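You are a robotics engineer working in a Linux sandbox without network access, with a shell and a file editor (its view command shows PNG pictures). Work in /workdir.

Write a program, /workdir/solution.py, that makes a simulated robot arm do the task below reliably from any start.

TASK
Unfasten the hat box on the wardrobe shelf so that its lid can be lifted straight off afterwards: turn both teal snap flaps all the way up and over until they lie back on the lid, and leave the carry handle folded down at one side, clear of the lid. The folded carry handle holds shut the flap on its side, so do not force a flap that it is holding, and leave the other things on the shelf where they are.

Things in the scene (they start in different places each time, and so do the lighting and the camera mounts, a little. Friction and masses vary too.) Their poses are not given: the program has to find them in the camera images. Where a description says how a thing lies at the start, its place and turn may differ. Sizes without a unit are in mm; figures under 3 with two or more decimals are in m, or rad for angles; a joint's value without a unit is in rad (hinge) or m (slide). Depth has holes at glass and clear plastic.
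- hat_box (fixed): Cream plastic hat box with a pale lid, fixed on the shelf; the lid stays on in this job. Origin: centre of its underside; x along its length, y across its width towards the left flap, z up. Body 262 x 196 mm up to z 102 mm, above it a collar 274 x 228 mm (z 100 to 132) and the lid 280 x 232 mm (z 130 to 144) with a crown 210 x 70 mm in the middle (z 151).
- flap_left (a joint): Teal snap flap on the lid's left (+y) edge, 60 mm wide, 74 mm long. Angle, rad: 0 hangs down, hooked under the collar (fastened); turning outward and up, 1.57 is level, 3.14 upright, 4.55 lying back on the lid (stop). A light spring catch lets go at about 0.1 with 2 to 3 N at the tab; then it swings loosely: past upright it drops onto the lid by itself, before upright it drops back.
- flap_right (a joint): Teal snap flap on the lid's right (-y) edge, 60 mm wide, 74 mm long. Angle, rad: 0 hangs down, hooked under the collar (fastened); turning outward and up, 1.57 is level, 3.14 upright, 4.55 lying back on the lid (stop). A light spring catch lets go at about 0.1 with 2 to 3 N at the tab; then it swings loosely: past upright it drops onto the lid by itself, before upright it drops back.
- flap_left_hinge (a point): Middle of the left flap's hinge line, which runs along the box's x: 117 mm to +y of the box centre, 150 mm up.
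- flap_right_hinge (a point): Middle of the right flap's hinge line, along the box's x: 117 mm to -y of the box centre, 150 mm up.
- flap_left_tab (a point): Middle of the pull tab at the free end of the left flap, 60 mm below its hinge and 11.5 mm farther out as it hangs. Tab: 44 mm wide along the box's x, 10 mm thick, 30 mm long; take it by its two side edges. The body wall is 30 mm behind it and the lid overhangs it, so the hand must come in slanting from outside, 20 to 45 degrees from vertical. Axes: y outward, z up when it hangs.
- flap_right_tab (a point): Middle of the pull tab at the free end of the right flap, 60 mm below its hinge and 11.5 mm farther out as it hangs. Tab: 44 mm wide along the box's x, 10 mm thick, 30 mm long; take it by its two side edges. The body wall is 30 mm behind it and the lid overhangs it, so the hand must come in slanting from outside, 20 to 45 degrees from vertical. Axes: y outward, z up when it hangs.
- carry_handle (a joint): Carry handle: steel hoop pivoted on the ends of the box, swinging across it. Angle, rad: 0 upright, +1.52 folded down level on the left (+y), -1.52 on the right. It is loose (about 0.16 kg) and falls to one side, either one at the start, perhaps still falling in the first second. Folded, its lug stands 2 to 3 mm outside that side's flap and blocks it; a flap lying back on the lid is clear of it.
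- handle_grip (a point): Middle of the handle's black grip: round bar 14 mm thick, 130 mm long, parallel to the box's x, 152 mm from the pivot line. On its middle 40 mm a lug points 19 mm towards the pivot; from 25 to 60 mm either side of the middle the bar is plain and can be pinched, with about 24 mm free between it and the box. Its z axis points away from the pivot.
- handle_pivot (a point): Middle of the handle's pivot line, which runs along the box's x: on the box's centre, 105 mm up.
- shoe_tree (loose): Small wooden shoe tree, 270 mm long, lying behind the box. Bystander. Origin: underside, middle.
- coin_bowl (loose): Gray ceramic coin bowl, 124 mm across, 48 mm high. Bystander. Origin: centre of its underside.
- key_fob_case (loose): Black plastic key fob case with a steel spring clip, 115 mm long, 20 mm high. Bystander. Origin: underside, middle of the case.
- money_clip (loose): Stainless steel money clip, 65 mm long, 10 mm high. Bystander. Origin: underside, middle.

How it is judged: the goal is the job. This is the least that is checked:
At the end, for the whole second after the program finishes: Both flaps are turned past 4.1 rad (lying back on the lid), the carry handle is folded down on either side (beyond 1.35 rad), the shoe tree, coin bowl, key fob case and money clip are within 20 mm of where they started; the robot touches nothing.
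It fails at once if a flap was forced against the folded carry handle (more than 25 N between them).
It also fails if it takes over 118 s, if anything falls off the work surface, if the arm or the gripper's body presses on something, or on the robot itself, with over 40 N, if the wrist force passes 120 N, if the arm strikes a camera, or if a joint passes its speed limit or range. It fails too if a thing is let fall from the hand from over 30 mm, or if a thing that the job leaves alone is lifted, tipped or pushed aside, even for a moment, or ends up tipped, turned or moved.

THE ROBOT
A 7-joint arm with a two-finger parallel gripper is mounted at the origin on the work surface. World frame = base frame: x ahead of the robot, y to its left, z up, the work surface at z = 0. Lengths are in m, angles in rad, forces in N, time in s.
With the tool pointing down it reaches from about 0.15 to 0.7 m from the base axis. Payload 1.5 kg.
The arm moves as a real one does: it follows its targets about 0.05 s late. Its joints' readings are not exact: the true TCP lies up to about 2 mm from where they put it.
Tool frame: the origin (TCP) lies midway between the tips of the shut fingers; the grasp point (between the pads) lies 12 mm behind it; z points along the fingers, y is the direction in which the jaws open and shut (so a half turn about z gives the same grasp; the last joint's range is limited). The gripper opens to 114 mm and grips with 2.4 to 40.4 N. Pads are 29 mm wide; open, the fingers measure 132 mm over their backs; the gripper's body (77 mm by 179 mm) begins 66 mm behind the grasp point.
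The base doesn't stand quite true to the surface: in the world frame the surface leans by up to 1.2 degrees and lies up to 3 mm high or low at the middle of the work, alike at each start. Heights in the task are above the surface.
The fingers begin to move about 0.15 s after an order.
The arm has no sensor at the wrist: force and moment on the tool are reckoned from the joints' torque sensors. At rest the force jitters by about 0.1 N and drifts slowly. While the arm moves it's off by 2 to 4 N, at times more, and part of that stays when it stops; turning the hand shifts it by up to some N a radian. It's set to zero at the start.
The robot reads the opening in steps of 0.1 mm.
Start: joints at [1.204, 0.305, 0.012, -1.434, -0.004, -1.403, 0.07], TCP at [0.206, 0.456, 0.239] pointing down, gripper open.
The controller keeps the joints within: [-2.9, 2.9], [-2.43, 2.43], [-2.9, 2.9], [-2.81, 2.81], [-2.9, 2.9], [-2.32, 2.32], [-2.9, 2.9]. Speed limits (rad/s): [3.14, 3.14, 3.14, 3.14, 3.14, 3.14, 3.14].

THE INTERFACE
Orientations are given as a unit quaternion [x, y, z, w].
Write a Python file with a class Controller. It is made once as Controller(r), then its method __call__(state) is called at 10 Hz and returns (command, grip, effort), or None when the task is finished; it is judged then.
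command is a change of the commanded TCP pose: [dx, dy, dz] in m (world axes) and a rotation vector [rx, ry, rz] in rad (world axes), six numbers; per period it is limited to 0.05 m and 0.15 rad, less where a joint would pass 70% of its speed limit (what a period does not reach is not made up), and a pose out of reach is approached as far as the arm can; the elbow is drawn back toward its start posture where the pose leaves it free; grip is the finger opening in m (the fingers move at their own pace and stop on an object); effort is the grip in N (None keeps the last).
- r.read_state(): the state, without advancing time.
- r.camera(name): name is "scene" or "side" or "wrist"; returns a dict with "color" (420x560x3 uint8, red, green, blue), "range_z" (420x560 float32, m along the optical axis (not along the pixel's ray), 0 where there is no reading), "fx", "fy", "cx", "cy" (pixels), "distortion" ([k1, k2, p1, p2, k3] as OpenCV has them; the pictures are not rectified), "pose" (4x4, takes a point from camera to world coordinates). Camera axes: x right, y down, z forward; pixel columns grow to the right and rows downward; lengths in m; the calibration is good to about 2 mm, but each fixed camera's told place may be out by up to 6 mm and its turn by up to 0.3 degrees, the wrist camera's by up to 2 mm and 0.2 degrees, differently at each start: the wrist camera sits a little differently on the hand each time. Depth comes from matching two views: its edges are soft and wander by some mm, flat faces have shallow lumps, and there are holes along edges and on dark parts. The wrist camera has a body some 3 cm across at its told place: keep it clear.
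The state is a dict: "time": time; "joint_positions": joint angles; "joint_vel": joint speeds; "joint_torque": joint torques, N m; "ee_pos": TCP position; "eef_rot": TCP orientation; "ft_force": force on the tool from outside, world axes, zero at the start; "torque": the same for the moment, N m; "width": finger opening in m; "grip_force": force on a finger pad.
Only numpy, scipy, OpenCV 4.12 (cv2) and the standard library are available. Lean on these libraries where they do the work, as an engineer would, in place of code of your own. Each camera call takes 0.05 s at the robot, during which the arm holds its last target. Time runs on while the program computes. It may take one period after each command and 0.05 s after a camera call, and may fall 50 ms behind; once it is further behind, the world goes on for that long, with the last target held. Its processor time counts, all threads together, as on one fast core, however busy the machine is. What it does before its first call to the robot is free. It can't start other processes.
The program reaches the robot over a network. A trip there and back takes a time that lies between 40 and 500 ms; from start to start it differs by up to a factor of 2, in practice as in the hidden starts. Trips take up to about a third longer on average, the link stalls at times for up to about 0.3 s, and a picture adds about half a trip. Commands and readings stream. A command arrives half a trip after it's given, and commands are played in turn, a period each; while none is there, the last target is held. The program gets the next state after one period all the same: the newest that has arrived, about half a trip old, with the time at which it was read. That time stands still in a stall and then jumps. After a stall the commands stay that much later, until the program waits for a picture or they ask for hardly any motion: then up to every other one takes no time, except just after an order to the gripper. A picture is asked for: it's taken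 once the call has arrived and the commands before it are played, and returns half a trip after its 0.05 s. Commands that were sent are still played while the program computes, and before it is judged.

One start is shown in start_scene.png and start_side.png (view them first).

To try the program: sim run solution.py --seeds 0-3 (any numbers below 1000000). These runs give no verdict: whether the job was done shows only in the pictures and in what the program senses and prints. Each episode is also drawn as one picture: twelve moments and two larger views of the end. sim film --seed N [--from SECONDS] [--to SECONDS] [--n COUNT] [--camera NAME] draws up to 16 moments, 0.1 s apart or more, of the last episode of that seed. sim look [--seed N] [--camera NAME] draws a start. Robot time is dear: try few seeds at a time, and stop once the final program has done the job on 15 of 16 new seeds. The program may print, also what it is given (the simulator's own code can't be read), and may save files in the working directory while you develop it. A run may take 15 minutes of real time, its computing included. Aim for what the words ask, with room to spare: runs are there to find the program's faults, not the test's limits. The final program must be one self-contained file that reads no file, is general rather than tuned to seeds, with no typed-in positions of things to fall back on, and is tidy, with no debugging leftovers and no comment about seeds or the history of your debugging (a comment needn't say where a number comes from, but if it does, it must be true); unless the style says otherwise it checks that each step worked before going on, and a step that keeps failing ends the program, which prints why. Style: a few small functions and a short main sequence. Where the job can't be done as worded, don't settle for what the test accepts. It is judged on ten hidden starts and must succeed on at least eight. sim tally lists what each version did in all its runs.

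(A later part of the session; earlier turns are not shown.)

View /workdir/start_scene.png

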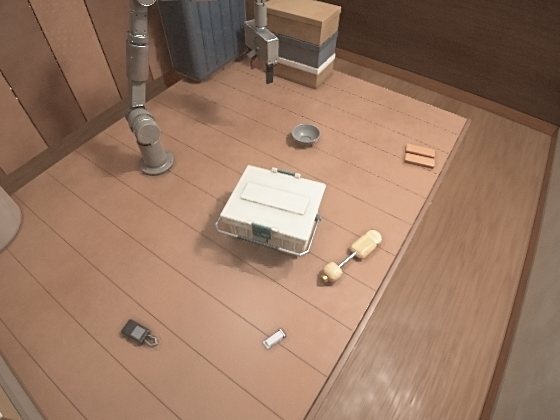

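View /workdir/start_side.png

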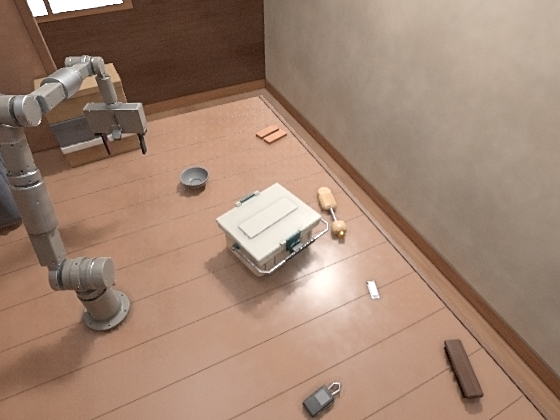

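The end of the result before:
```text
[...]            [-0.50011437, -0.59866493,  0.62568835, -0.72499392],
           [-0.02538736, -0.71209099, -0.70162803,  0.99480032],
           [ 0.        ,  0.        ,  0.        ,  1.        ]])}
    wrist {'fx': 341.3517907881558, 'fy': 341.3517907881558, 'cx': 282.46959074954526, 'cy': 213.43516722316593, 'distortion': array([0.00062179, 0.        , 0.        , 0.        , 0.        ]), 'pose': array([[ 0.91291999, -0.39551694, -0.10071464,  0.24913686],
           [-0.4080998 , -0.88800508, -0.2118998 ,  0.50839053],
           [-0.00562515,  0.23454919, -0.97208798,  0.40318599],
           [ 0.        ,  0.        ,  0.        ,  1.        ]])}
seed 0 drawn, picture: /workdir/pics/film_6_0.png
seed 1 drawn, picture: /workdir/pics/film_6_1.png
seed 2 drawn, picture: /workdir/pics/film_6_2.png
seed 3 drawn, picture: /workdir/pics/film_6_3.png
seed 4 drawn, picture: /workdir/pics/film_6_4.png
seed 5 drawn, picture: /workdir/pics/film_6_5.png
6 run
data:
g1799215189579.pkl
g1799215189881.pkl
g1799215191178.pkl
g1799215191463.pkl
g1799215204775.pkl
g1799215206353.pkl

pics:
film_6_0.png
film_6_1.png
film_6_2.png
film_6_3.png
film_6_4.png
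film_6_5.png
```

```bash
cd /workdir; cat > v.py <<'E'
import pickle,glob,cv2,numpy as np
from scipy.spatial.transform import Rotation as R
ims=[];
for f in sorted(glob.glob('data/g*.pkl')):
    d=pickle.load(open(f,'rb'))
    ims.append(np.hstack([cv2.resize(d[n]['color'][110:320,150:430],None,fx=2,fy=2,interpolation=cv2.INTER_CUBIC) for n in('scene','side')]))
cv2.imwrite('pics/a.png',np.vstack([np.hstack(ims[i:i+2]) for i in (0,2,4)])[...,::-1])
T=np.eye(4);T[:3,:3]=R.from_quat(d['st']['eef_rot']).as_matrix();T[:3,3]=d['st']['ee_pos']
print(T);print(np.linalg.inv(T)@d['wrist']['pose'])
cv2.imwrite('pics/b.png',np.hstack([d['wrist']['color'][...,::-1],cv2.applyColorMap((d['wrist']['range_z']*400).clip(0,255).astype('u1'),2),cv2.applyColorMap(((d['scene']['range_z']-.8)*300).clip(0,255).astype('u1'),2)]))
E
python3 v.py
```

View /workdir/pics/a.png

View /workdir/pics/b.png

View /workdir/pics/film_6_0.png

```text
[[ 4.08119933e-01  9.12913522e-01 -5.19813223e-03  2.02657183e-01]
 [ 9.12928262e-01 -4.08115351e-01  1.96198242e-03  4.57115947e-01]
 [-3.30317272e-04 -5.54624595e-03 -9.99984565e-01  2.38301311e-01]
 [ 0.00000000e+00  0.00000000e+00  0.00000000e+00  1.00000000e+00]]
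[[ 1.68588257e-05 -9.72180761e-01 -2.34231869e-01  6.57248413e-02]
 [ 9.99999997e-01  3.48709995e-05 -7.27573464e-05  2.05914925e-02]
 [ 7.89011918e-05 -2.34231867e-01  9.72180758e-01 -1.65023144e-01]
 [ 0.00000000e+00  0.00000000e+00  0.00000000e+00  1.00000000e+00]]
```

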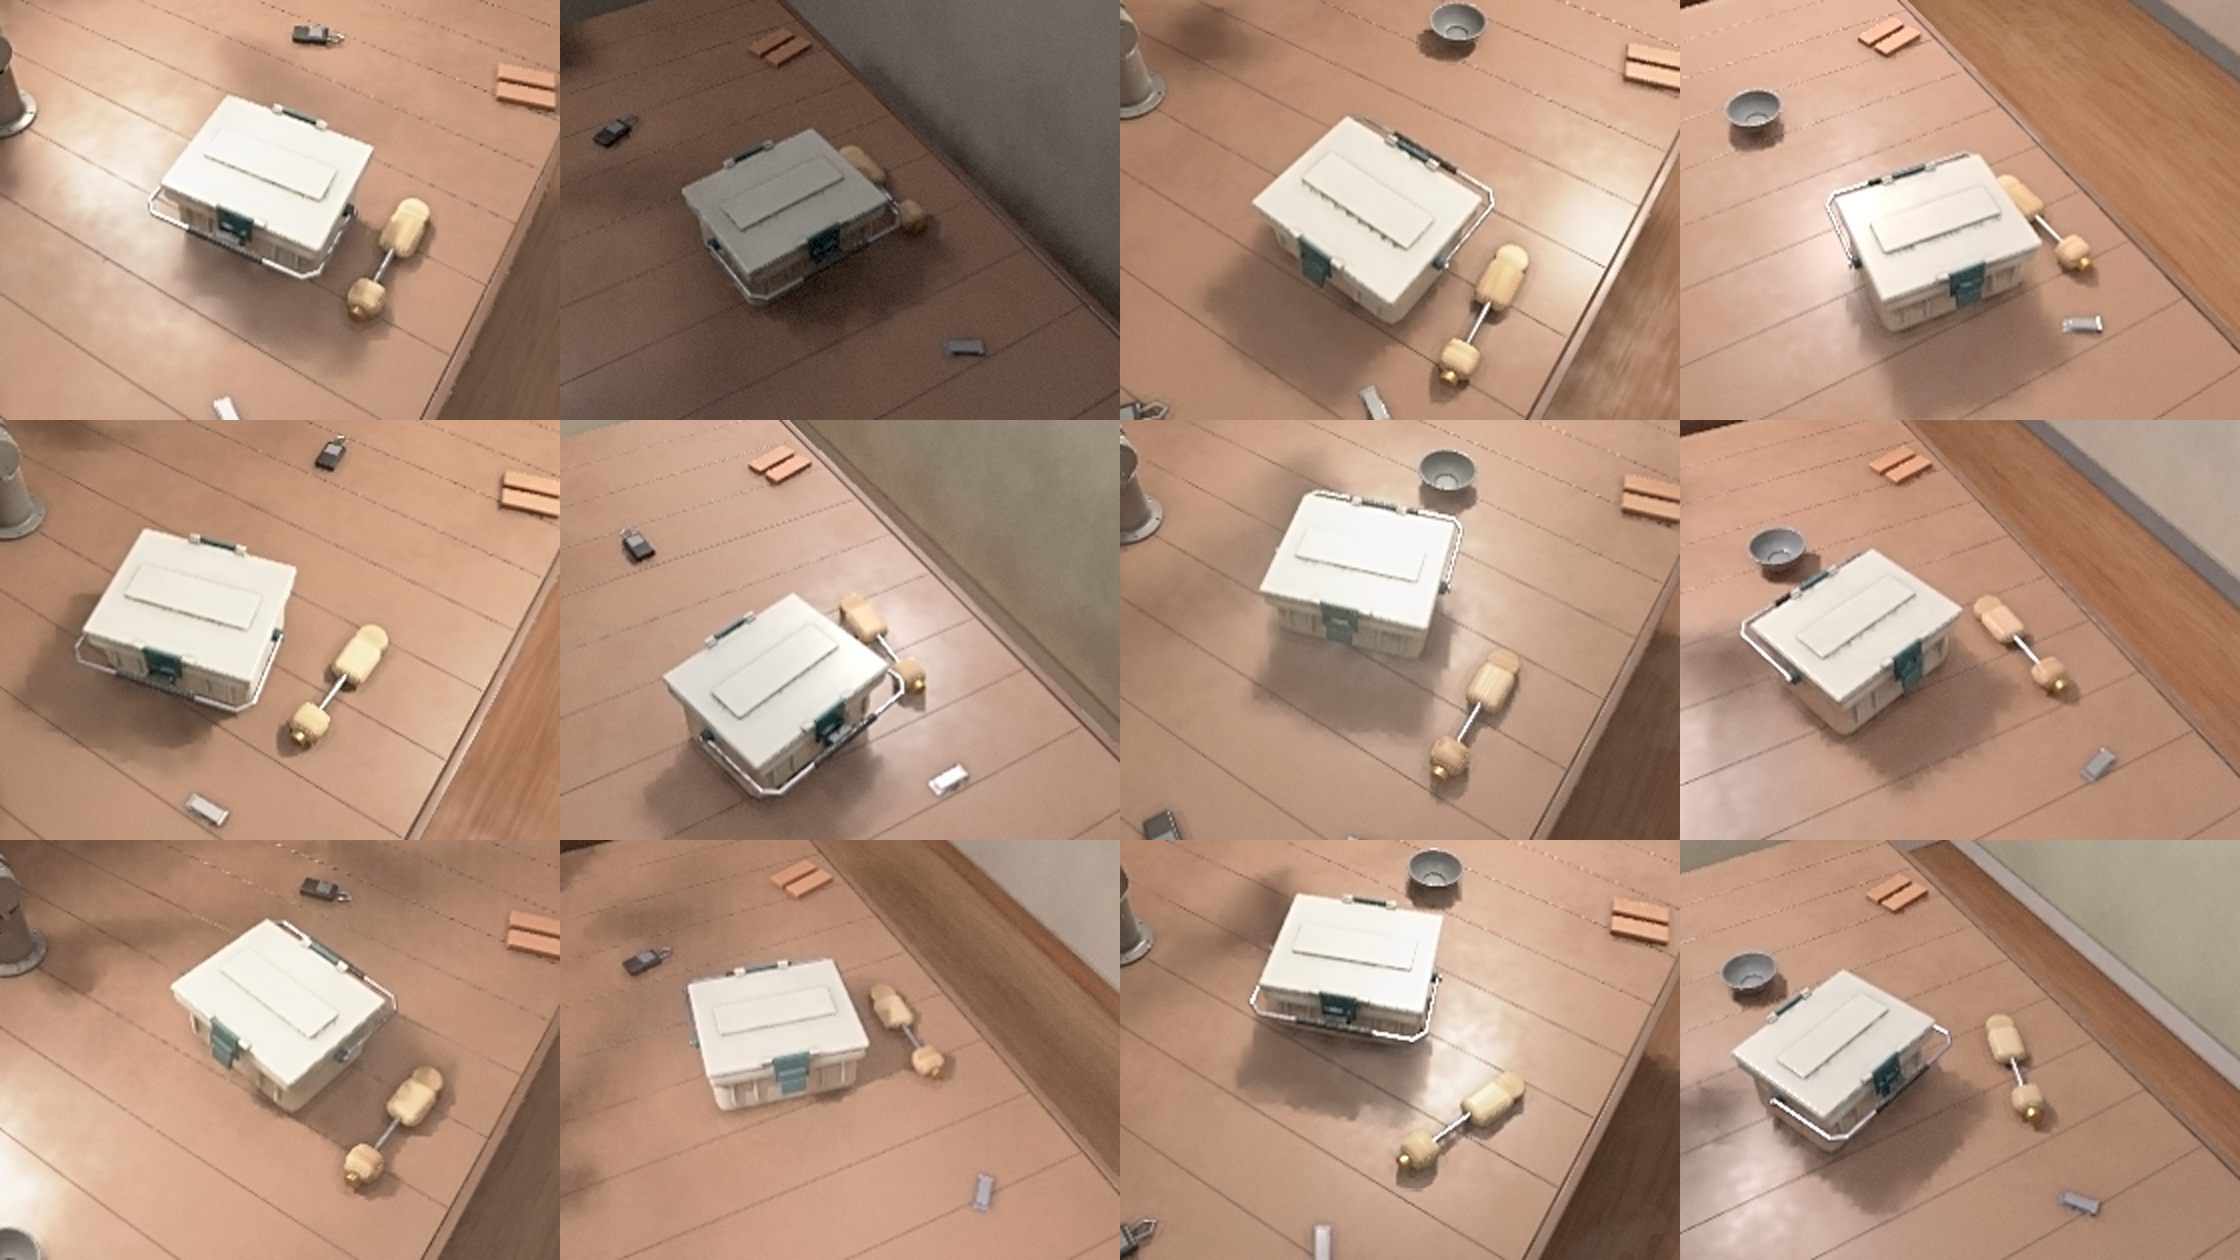

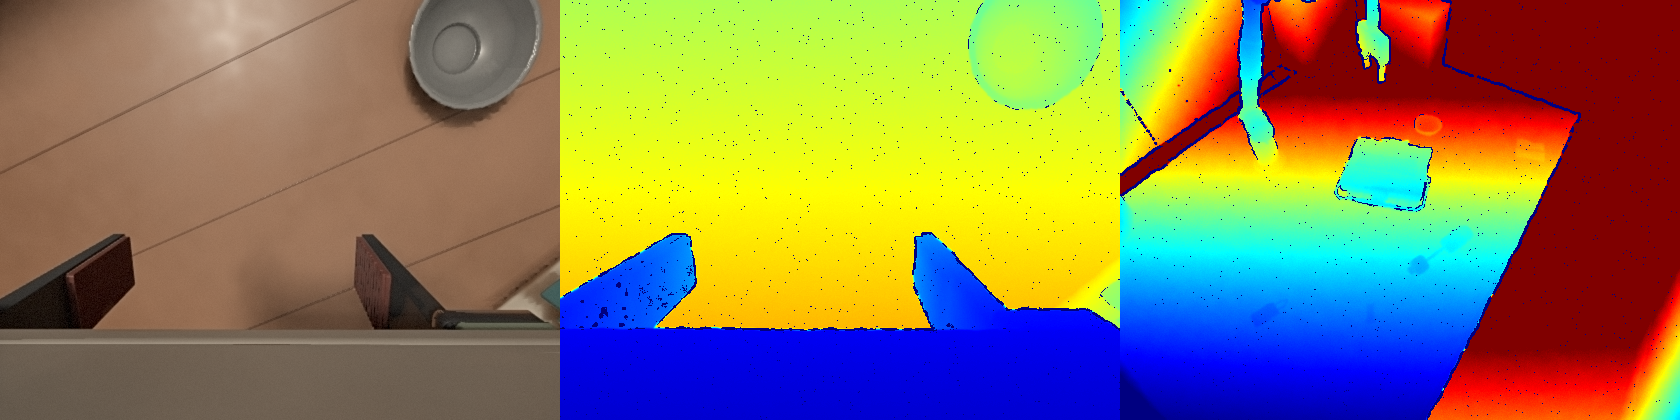

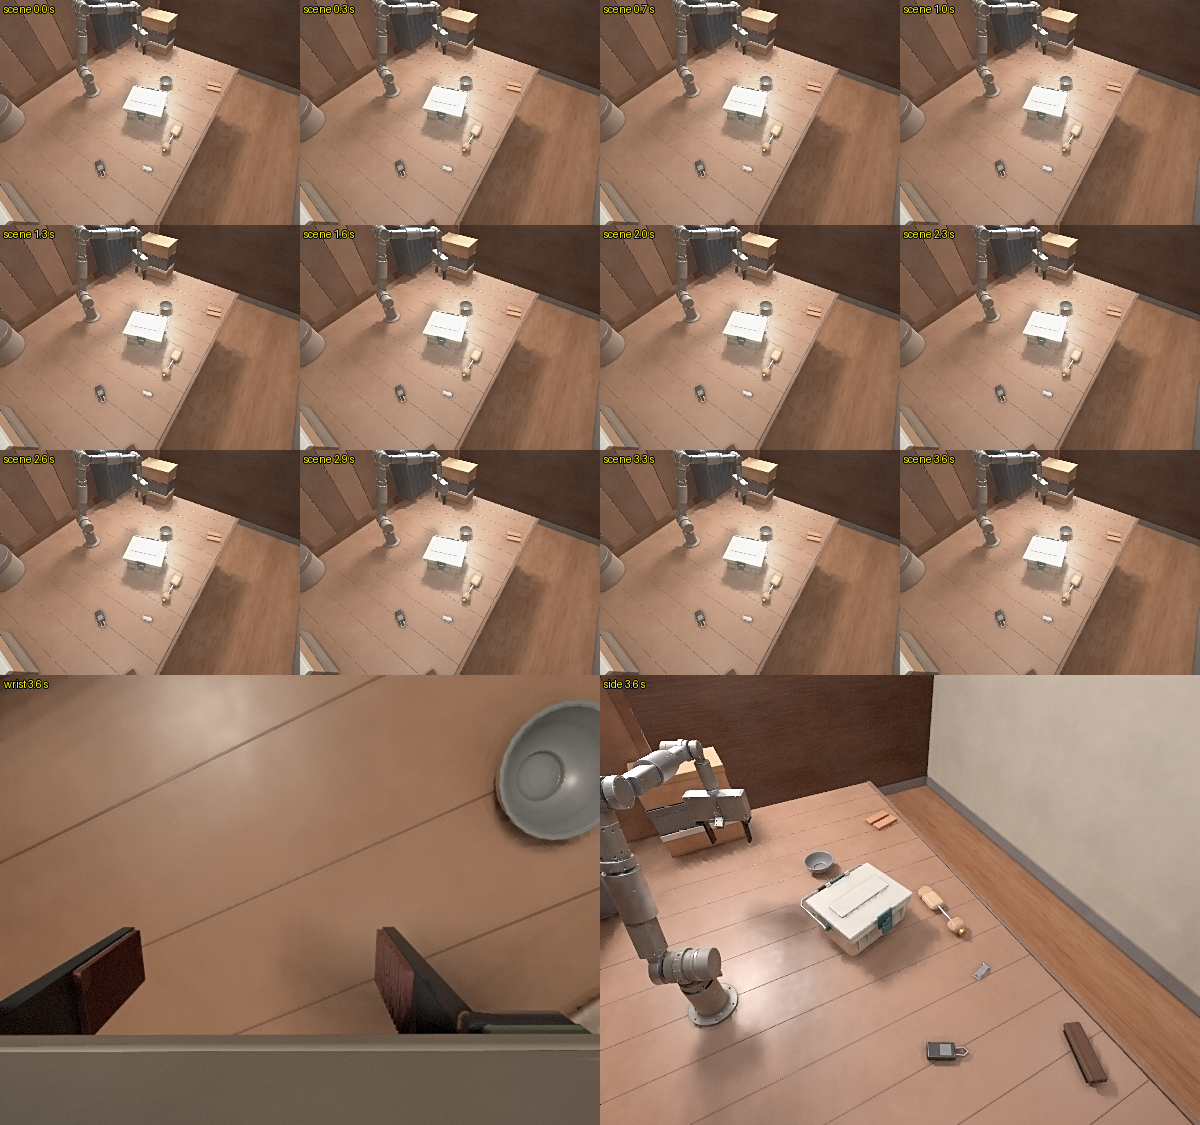

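```bash
cd /workdir; cat > lib0.py <<'E'
import numpy as np, cv2
from scipy.spatial.transform import Rotation as R
def cloud(shot):
    v,u=np.nonzero(shot['range_z']>0)
    K=np.array([[shot['fx'],0,shot['cx']],[0,shot['fy'],shot['cy']],[0,0,1]])
    xy=cv2.undistortPoints(np.stack([u,v],1).astype('f4')[:,None],K,shot['distortion'])[:,0]
    p=np.c_[xy,np.ones(len(xy))]*shot['range_z'][v,u,None]
    return p@shot['pose'][:3,:3].T+shot['pose'][:3,3], shot['color'][v,u]
def coarse(shots):
    p=np.vstack([cloud(s)[0] for s in shots])
    p=p[(abs(p[:,2]-.145)<.015)&(abs(p[:,:2])<1).all(1)]
    g=np.zeros((400,400),'u1'); ij=((p[:,:2]+1)/.005).astype(int); g[ij[:,1],ij[:,0]]=1
    g=cv2.morphologyEx(cv2.morphologyEx(g,cv2.MORPH_CLOSE,np.ones((2,2))),cv2.MORPH_OPEN,cv2.getStructuringElement(cv2.MORPH_ELLIPSE,(9,9)))
    for c in cv2.findContours(g,cv2.RETR_EXTERNAL,cv2.CHAIN_APPROX_NONE)[0]:
        (x,y),(w,h),a=cv2.minAreaRect(c)
        if w<h: w,h,a=h,w,a+90
        if abs(w*.005-.28)<.03 and abs(h*.005-.232)<.03:
            return np.array([x*.005-1,y*.005-1,0]), np.radians((a+90)%180-90),(w*5,h*5)
E
python3 -c "
from lib0 import *
import pickle,glob
for f in sorted(glob.glob('data/g*.pkl')):
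    d=pickle.load(open(f,'rb')); print(coarse([d['scene'],d['side']]))
"
cat lib0.py > ex.py; cat >> ex.py <<'E'
import pickle,time
class Controller:
    def __init__(s,r): s.r=r; s.g=s.main(); s.log=[]; s.grip=.114
    def __call__(s,st):
        s.st=st; c=next(s.g,None); s.log.append((st,c)); return c
    def wait(s,n):
        for _ in range(n): yield np.zeros(6),s.grip,None
    def go(s,p,Q):
        dp=p-s.p; dr=(Q*s.Q.inv()).as_rotvec()
        n=int(max(np.linalg.norm(dp)/.02,np.linalg.norm(dr)/.07))+3
        w=np.diff(.5-.5*np.cos(np.linspace(0,np.pi,n+1)))
        for k in w: yield np.r_[dp,dr]*k,s.grip,None
        s.p,s.Q=p,Q
        yield from s.wait(8)
        print(s.st['time'],'err',(s.st['ee_pos']-p).round(4),(R.from_quat(s.st['eef_rot'])*Q.inv()).as_rotvec().round(4),s.st['joint_positions'].round(2),s.st['ft_force'].round(1))
    def main(s):
        yield from s.wait(5)
        s.p=s.st['ee_pos'];s.Q=R.from_quat(s.st['eef_rot'])
        fx=[s.r.camera(n) for n in('scene','side')]
        c,a,_=coarse(fx); B=R.from_euler('z',a); shots=[]
        def ori(yaw,tilt): return B*R.from_euler('x',-tilt)*R.from_euler('z',yaw)*R.from_euler('x',np.pi)
        H=np.pi/2
        yield from s.go(s.p+[0,0,.08],s.Q)
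        for p,Q in [((0,0,.33),ori(H,0)),((0,0.04,.25),ori(H,0)),((0,.19,.17),ori(H,.7)),((0,.15,.3),ori(H,0)),((0,0,.33),ori(0,0)),((0,.15,.2),ori(0,0)),((0,-.15,.2),ori(0,0)),((0,0,.33),ori(-H,0)),((0,-.19,.17),ori(-H,-.7)),((0,-.15,.3),ori(-H,0)),((0,.15,.3),ori(-H,0)),((0,.19,.17),ori(-H,.7))]:
            yield from s.go(c+B.apply(p),Q)
            shots.append((s.r.camera('wrist'),s.st))
        pickle.dump((fx,shots,s.log,c,a),open('/workdir/data/e%d.pkl'%int(time.time()*1000),'wb'))
E
sim run ex.py --seeds 0-1
```

```text
(array([0.59380539, 0.07292046, 0.        ]), np.float64(0.06656816654816047), (282.7057647705078, 256.76334381103516))
None
(array([ 0.51985306, -0.04441162,  0.        ]), np.float64(0.24497867926188402), (283.7666702270508, 258.3004379272461))
(array([0.52087723, 0.08652908, 0.        ]), np.float64(0.3080527701374821), (291.50861740112305, 259.23912048339844))
None
None
seed 0: ran (38.41 s)
  peaks (forces smoothed over 0.04 s; joint_speed as a share of its limit): {'wrist_N': 7.32, 'joint_speed': 0.38}
  printed:
    2.5583 err [ 0.0033 -0.0014  0.0011] [-0.     -0.0057 -0.0042] [ 1.19  0.29  0.03 -1.24 -0.01 -1.61  0.07] [-0.8  0.3 -1.8]
    6.0583 err [ 0.0042 -0.0008 -0.0003] [ 0.0015 -0.0042 -0.0029] [ 0.26  0.38 -0.05 -1.09  0.02 -1.67 -1.65] [-3.3  0.9 -1. ]
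    7.9417 err [ 0.0033 -0.0012  0.0004] [ 0.0019 -0.0055 -0.0036] [ 0.31  0.36 -0.02 -1.33  0.01 -1.45 -1.57] [-1.8  0.3 -1.1]
    10.45 err [ 0.0035 -0.0018  0.0005] [ 0.002  -0.007  -0.0003] [ 0.93  0.67 -0.06 -1.32 -0.53 -1.57 -0.87] [-2.4 -0.7 -2.8]
    13.0 err [ 0.0032 -0.0008  0.0006] [ 0.0024 -0.0055 -0.0025] [ 0.5   0.36  0.   -1.19 -0.   -1.59 -1.35] [-2.2 -0.5 -0.2]
    16.6833 err [ 0.0047 -0.0012 -0.0006] [-0.0058 -0.0014 -0.0045] [ 0.3   0.39 -0.13 -1.08  0.04 -1.68 -0.1 ] [ 1.8 -1.  -1.1]
    19.1583 err [ 0.0034 -0.0014  0.0002] [-0.0053 -0.002  -0.0039] [ 0.52  0.39 -0.01 -1.41 -0.   -1.33  0.22] [ 2.9 -1.8 -0.7]
    22.1583 err [ 0.0042 -0.0009 -0.0003] [-0.0053 -0.0016 -0.0026] [-0.02  0.49 -0.03 -1.28  0.01 -1.37 -0.34] [ 1.7 -1.4 -0.8]
    25.85 err [ 0.004  -0.0013  0.0011] [-0.0016  0.0031 -0.0043] [ 0.27  0.39 -0.08 -1.08  0.03 -1.68  1.48] [-0.1 -6.9  0.2]
    28.5417 err [0.0048 0.0011 0.0006] [-0.0014  0.003   0.0071] [-0.47  0.85  0.21 -0.87  0.42 -1.84  1.  ] [ 0.7 -6.2 -3.2]
    31.2 err [ 0.0035 -0.0017  0.0002] [-0.002   0.0042 -0.004 ] [-0.1   0.45  0.1  -1.05 -0.05 -1.64  1.27] [ 1.2 -6.3 -0.6]
    34.2167 err [ 0.0035 -0.0017  0.0002] [-0.0021  0.0052 -0.005 ] [ 0.41  0.35  0.14 -1.2  -0.05 -1.6   1.83] [ 0.1 -7.5  0.1]
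    36.6083 err [ 0.0034 -0.0018  0.0004] [-0.0009  0.0011 -0.0075] [ 0.9   0.67 -0.02 -1.32 -0.55 -1.6   2.28] [-0.5 -5.4  1.4]
seed 1: ran (36.82 s)
  peaks (forces smoothed over 0.04 s; joint_speed as a share of its limit): {'wrist_N': 1.84, 'joint_speed': 0.38}
  printed:
    2.4667 err [ 0.0034 -0.0014  0.0011] [-0.0002 -0.0058 -0.0042] [ 1.19  0.29  0.03 -1.24 -0.01 -1.61  0.07] [ 0.1  1.5 -1.2]
    6.2667 err [ 0.0044 -0.0011 -0.0004] [ 0.0009 -0.0052 -0.0036] [ 0.16  0.56  0.03 -0.81 -0.02 -1.77 -1.49] [-0.7  2.6 -0.2]
    8.05 err [ 0.0034 -0.0013 -0.0002] [ 0.0006 -0.0048 -0.0039] [ 0.22  0.54  0.05 -1.06 -0.02 -1.54 -1.42] [2.  1.  1.4]
    10.325 err [ 0.0033 -0.0019  0.0004] [ 0.0007 -0.0067 -0.0006] [ 0.77  0.94 -0.07 -0.82 -0.52 -1.79 -0.97] [1.6 2.8 0.5]
    12.6 err [ 0.0031 -0.0008  0.0005] [ 0.0012 -0.0056 -0.0026] [ 0.38  0.59  0.09 -0.83 -0.05 -1.72 -1.23] [0.7 2.8 1.5]
    16.1917 err [ 0.0043 -0.0014 -0.0015] [-0.006   0.0016 -0.0045] [ 0.19  0.57 -0.04 -0.79  0.01 -1.78  0.06] [-3.2  0.2  0.4]
    18.475 err [ 0.0034 -0.0015 -0.0002] [-0.0059 -0.0004 -0.0042] [ 0.4   0.6   0.03 -1.09 -0.03 -1.45  0.33] [-3.  -0.6  0.8]
    21.35 err [ 0.004  -0.0012 -0.    ] [-0.0054 -0.0011 -0.0034] [-0.09  0.59  0.03 -1.1  -0.02 -1.45 -0.16] [-2.   0.9 -0.1]
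    24.9333 err [ 0.0045 -0.0013 -0.0009] [-0.0013  0.0065 -0.0043] [ 0.19  0.58 -0.02 -0.78  0.01 -1.79  1.63] [-2.5  4.  -0.4]
    27.525 err [ 0.0043 -0.0017  0.0007] [-0.0023  0.0046  0.0005] [-0.54  0.88  0.29 -0.8   0.41 -1.78  1.17] [-4.1  2.5  0. ]
    29.9 err [ 0.0033 -0.0011  0.0005] [-0.0006  0.0052 -0.0042] [-0.13  0.59  0.14 -0.84 -0.08 -1.73  1.43] [-3.1  3.8 -1. ]
    32.7833 err [ 0.0035 -0.0016  0.0002] [-0.001   0.0054 -0.0047] [ 0.34  0.59  0.17 -0.83 -0.09 -1.73  1.93] [-4.8  4.1  1. ]
    35.1583 err [ 0.0034 -0.0017  0.0004] [-0.0006  0.0014 -0.0074] [ 0.76  0.94 -0.05 -0.81 -0.53 -1.81  2.17] [-3.6  5.3 -0.6]
seed 0 drawn, picture: /workdir/pics/film_8_0.png
seed 1 drawn, picture: /workdir/pics/film_8_1.png
2 run
```

```bash
cd /workdir; cat > v.py <<'E'
import pickle,glob,cv2,numpy as np
for k,f in enumerate(sorted(glob.glob('data/e*.pkl'))):
    fx,shots,log,c,a=pickle.load(open(f,'rb'))
    ims=[s['color'][:340,:,::-1] for s,_ in shots]
    cv2.imwrite('pics/a%d.png'%k,np.vstack([np.hstack(ims[i:i+3]) for i in (0,3,6,9)]))
E
python3 v.py
```

View /workdir/pics/a0.png

View /workdir/pics/a1.png

View /workdir/pics/film_8_0.png

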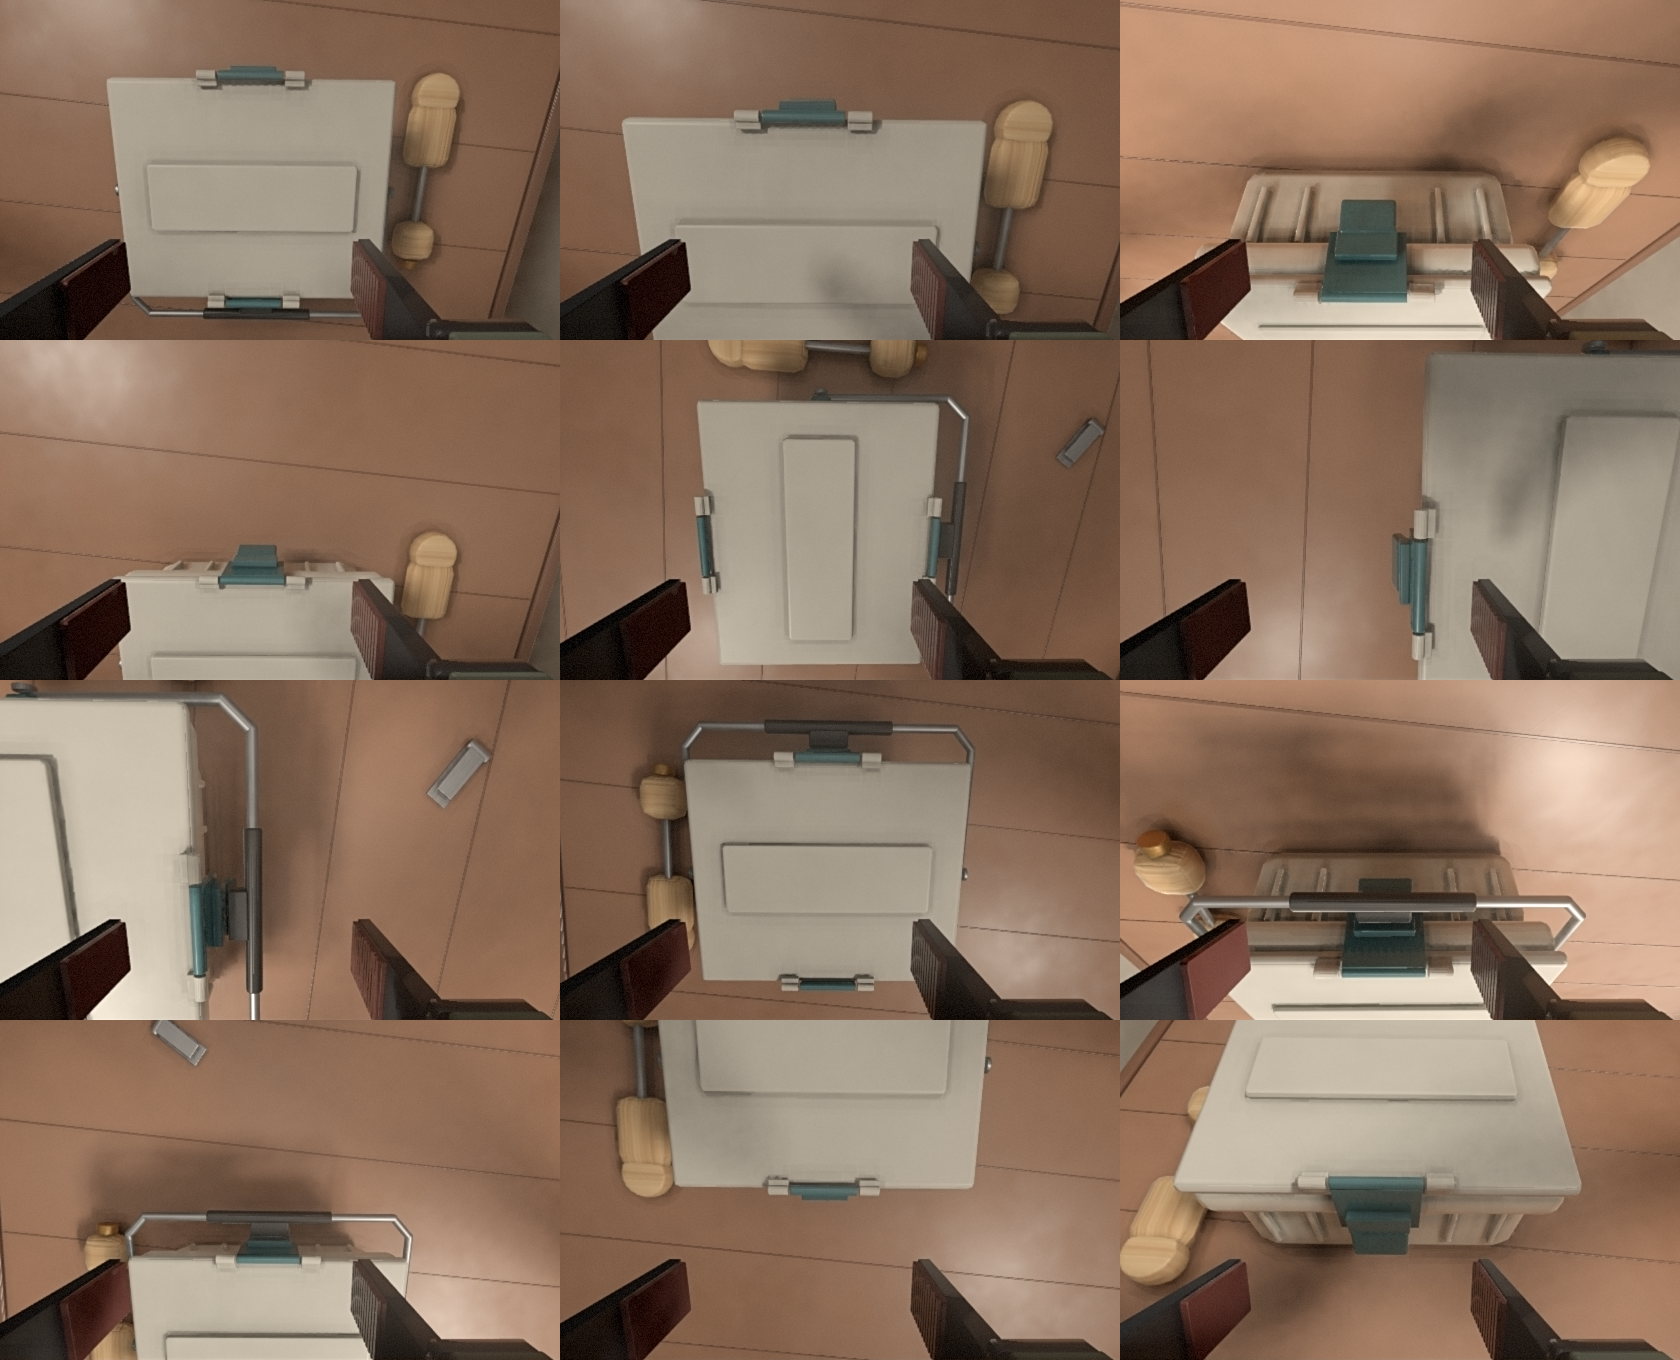

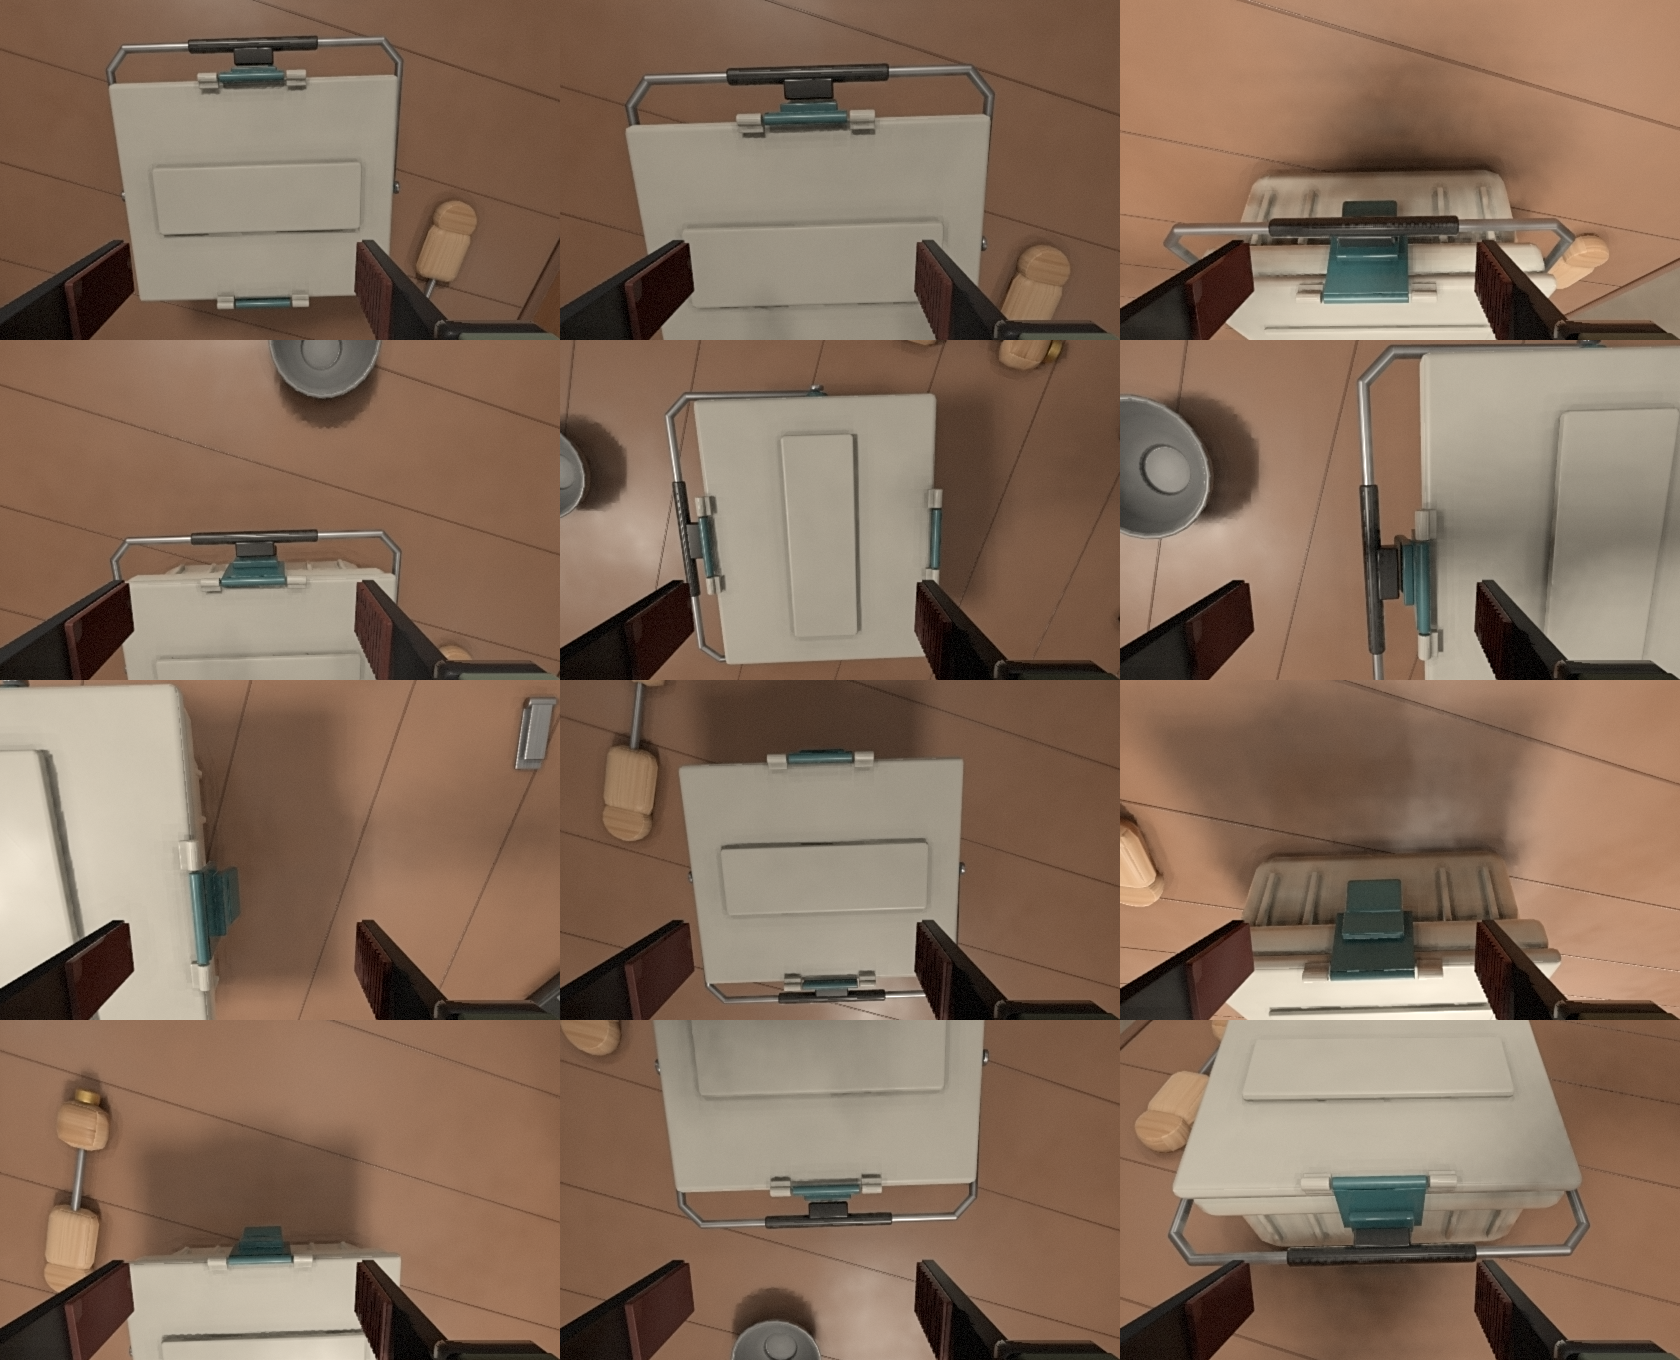

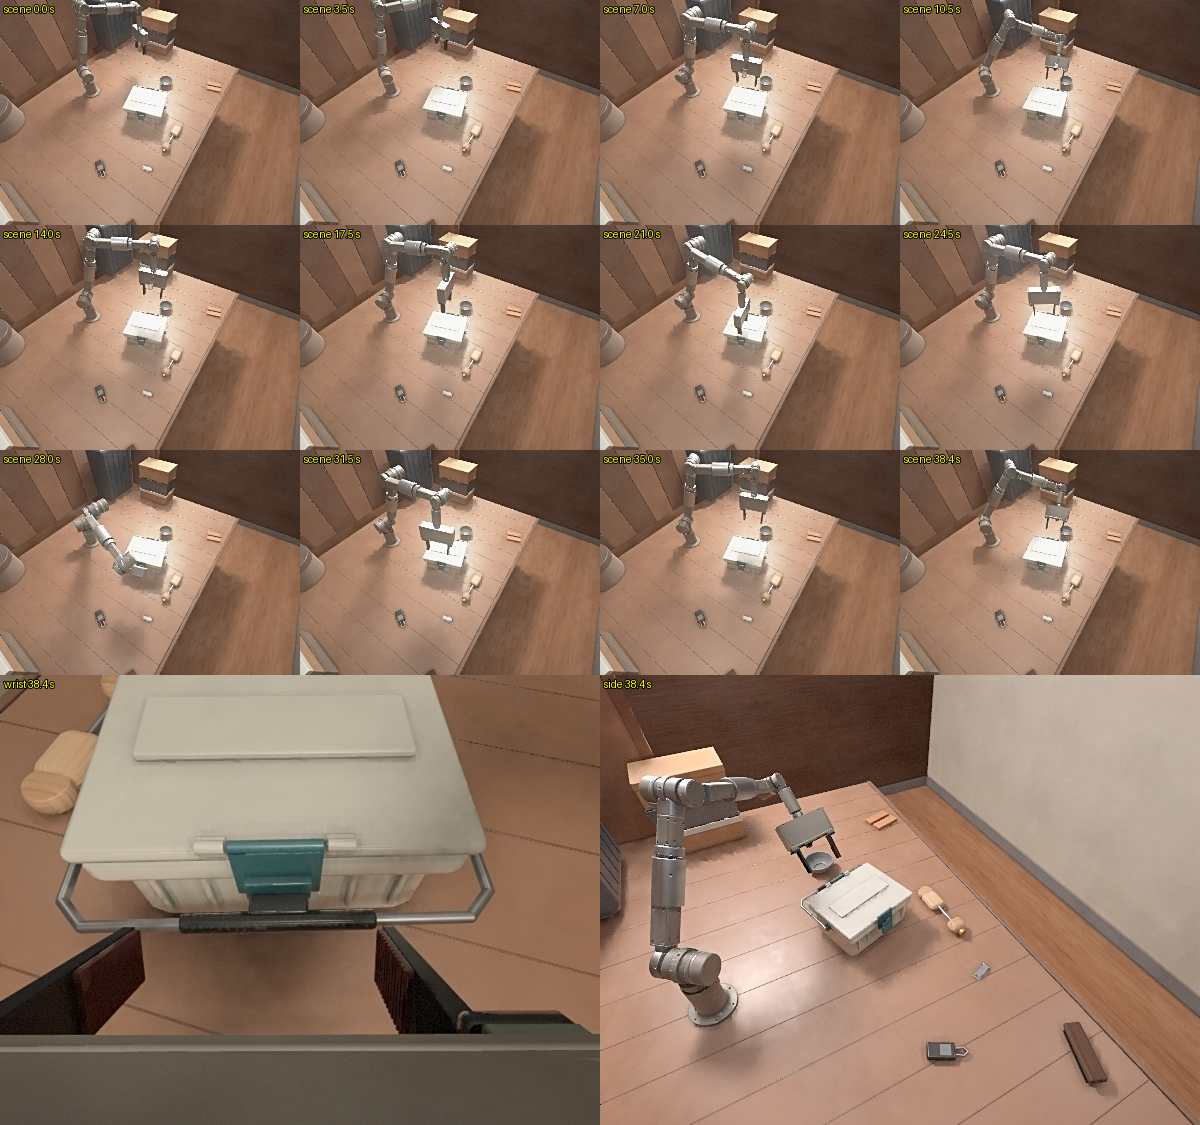

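```bash
cd /workdir; cat > lib1.py <<'E'
import numpy as np, cv2
from scipy.spatial.transform import Rotation as R
from scipy.optimize import least_squares
from lib0 import cloud
LID=np.array([.28,.232]);LID_TOP=.144
def outlines(xy,cell):
    corner=xy.min(0)-20*cell
    ij=np.rint((xy-corner)/cell).astype(int)
    g=np.zeros(ij.max(0)[::-1]+20,'u1'); g[ij[:,1],ij[:,0]]=1
    g=cv2.morphologyEx(g,cv2.MORPH_CLOSE,np.ones((5,5)))
    g=cv2.morphologyEx(g,cv2.MORPH_OPEN,np.ones((9,9)))
    return [(c[:,0]*cell+corner).astype('f4') for c in cv2.findContours(g,cv2.RETR_EXTERNAL,cv2.CHAIN_APPROX_NONE)[0]]
def find(p,cell):
    p=p[(abs(p[:,2]-LID_TOP)<.02)&(np.hypot(p[:,0],p[:,1])<.95)]
    o=min(outlines(p[:,:2],.004),key=lambda c:abs(cv2.contourArea(c)-LID.prod()))
    c,(w,h),a=cv2.minAreaRect(o)
    a=np.radians((a+(90 if w<h else 0)+90)%180-90)
    B=R.from_euler('z',a); c=np.r_[c,LID_TOP]
    for it in range(2):
        q=B.inv().apply(p-c)
        f=q[(abs(q[:,0])<.12)&(abs(q[:,1])>.05)&(abs(q[:,1])<.095)][::5]
        k=least_squares(lambda k:f[:,:2]@k[:2]+k[2]-f[:,2],np.zeros(3),loss='soft_l1',f_scale=.001).x
        c=c+B.apply([0,0,k[2]]);B=B*R.from_rotvec([k[1],-k[0],0])
        q=B.inv().apply(p-c)
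        e=max(outlines(q[(q[:,2]>-.005)&(abs(q[:,:2])<.2).all(1),:2],cell),key=cv2.contourArea)
        def gap(v):
            l=R.from_euler('z',-v[2]).apply(np.c_[e-v[:2],np.zeros(len(e))])[:,:2]
            return (abs(l)-v[3:]/2).max(1)
        r=least_squares(gap,np.r_[0,0,0,LID],loss='cauchy',f_scale=cell)
        v=r.x;c=c+B.apply([*v[:2],0]);B=B*R.from_euler('z',v[2])
    return c-B.apply([0,0,LID_TOP]),B,v[3:],np.mean(abs(r.fun)<2*cell)
E
cat > t.py <<'E'
from lib1 import *
import pickle,glob,time
np.set_printoptions(suppress=True,precision=1)
def pr(n,r): print(n,r[0]*1e3,np.round(r[1].as_euler('xyz',degrees=True)*10),r[2]*1e3,round(r[3],2))
for f in sorted(glob.glob('data/g*.pkl')):
    d=pickle.load(open(f,'rb'))
    for n in('scene','side'): pr(n,find(cloud(d[n])[0],.002))
for k,f in enumerate(sorted(glob.glob('data/e*.pkl'))):
    fx,shots,log,c,a=pickle.load(open(f,'rb'))
    print()
    for s in fx: pr('fix',find(cloud(s)[0],.002))
    rs=[]
    for i in (0,4,7):
        t=time.time();r=find(cloud(shots[i][0])[0],.001); pr(i,r); rs.append(r)
    print(time.time()-t)
    c=(rs[0][0]+rs[2][0])/2;B=R.concatenate([rs[0][1],rs[2][1]]).mean()
    rows=[]
    for lo,hi in((0,.018),(.024,.029),(.034,.046),(.055,.064)):
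        im=np.full((660,900,3),255,'u1')
        for s,_ in shots:
            p,col=cloud(s);q=B.inv().apply(p-c);m=(abs(q[:,0])>lo)&(abs(q[:,0])<hi)&(abs(q[:,1])>.09)&(abs(q[:,1])<.165)&(q[:,2]>.06)&(q[:,2]<.169)
            q=q[m]*1e3;u=((abs(q[:,1])-90)*6+(q[:,1]<0)*450).astype(int);v=((170-q[:,2])*6).astype(int)
            im[v.clip(0,659),u.clip(0,899)]=col[m][:,::-1]*.8
        im[::60]=(200,200,255);im[:,0:450:60]=(200,200,255);im[:,450::60]=(200,200,255)
        rows.append(im)
    cv2.imwrite('pics/c%d.png'%k,np.vstack([np.hstack(rows[:2]),np.hstack(rows[2:])]))
E
python3 t.py
```

View /workdir/pics/c0.png

```text
scene [595.7  67.2   3.2] [ 5. -3. 54.] [265.  218.9] 0.78
side [587.6  64.1  -0.7] [13.  1. 49.] [265.  219.1] 0.77
scene [617.7 -33.6   3.1] [ 17.  -0. -55.] [265.8 221.8] 0.78
side [619.3 -31.3   0.3] [ 14.   0. -56.] [265.  225.1] 0.74
scene [519.6 -46.3   0.5] [  5.  -8. 151.] [268.3 227.4] 0.77
side [515.3 -45.9  -2.4] [  8.  -5. 148.] [267.6 231.4] 0.69
scene [520.2  82.    9.6] [  9.  -6. 180.] [268.3 222.9] 0.74
side [515.2  76.5   3.9] [ 13.  -2. 176.] [264.6 223. ] 0.75
scene [574.7 114.1   8.8] [  4.   2. -95.] [265.6 235.5] 0.71
side [569.7 110.1  -1. ] [  12.    2. -104.] [263.1 222.5] 0.74
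scene [492.5 129.1   8. ] [  10.   15. -690.] [218.9 261.4] 0.71
side [486.4 134.2   4.3] [ 10.  -4. 212.] [266.5 222.4] 0.8

fix [594.4  65.7   3. ] [ 4. -1. 57.] [265.7 217.9] 0.76
fix [588.1  63.4  -0.8] [10. -4. 51.] [265.2 217.5] 0.77
0 [586.6  73.4   4.4] [10. -1. 57.] [273.3 225.8] 0.6
4 [586.9  78.3   4.4] [11. -1. 58.] [273.3 232.8] 0.61
7 [588.3  77.6   4.4] [11. -2. 55.] [273.8 232.2] 0.64
0.1990664005279541

fix [519.   84.8   9.5] [  7.  -7. 180.] [266.6 229.7] 0.78
fix [515.9  76.3   4. ] [ 14.  -3. 175.] [266. 223.] 0.75
0 [519.7  84.7   3.9] [ 10.  -2. 180.] [274.2 226.9] 0.69
4 [518.3  85.2   3.8] [ 12.  -3. 182.] [274.5 227. ] 0.68
7 [518.8  86.1   3.8] [ 11.  -5. 182.] [274.7 227.3] 0.67
0.23705148696899414
```

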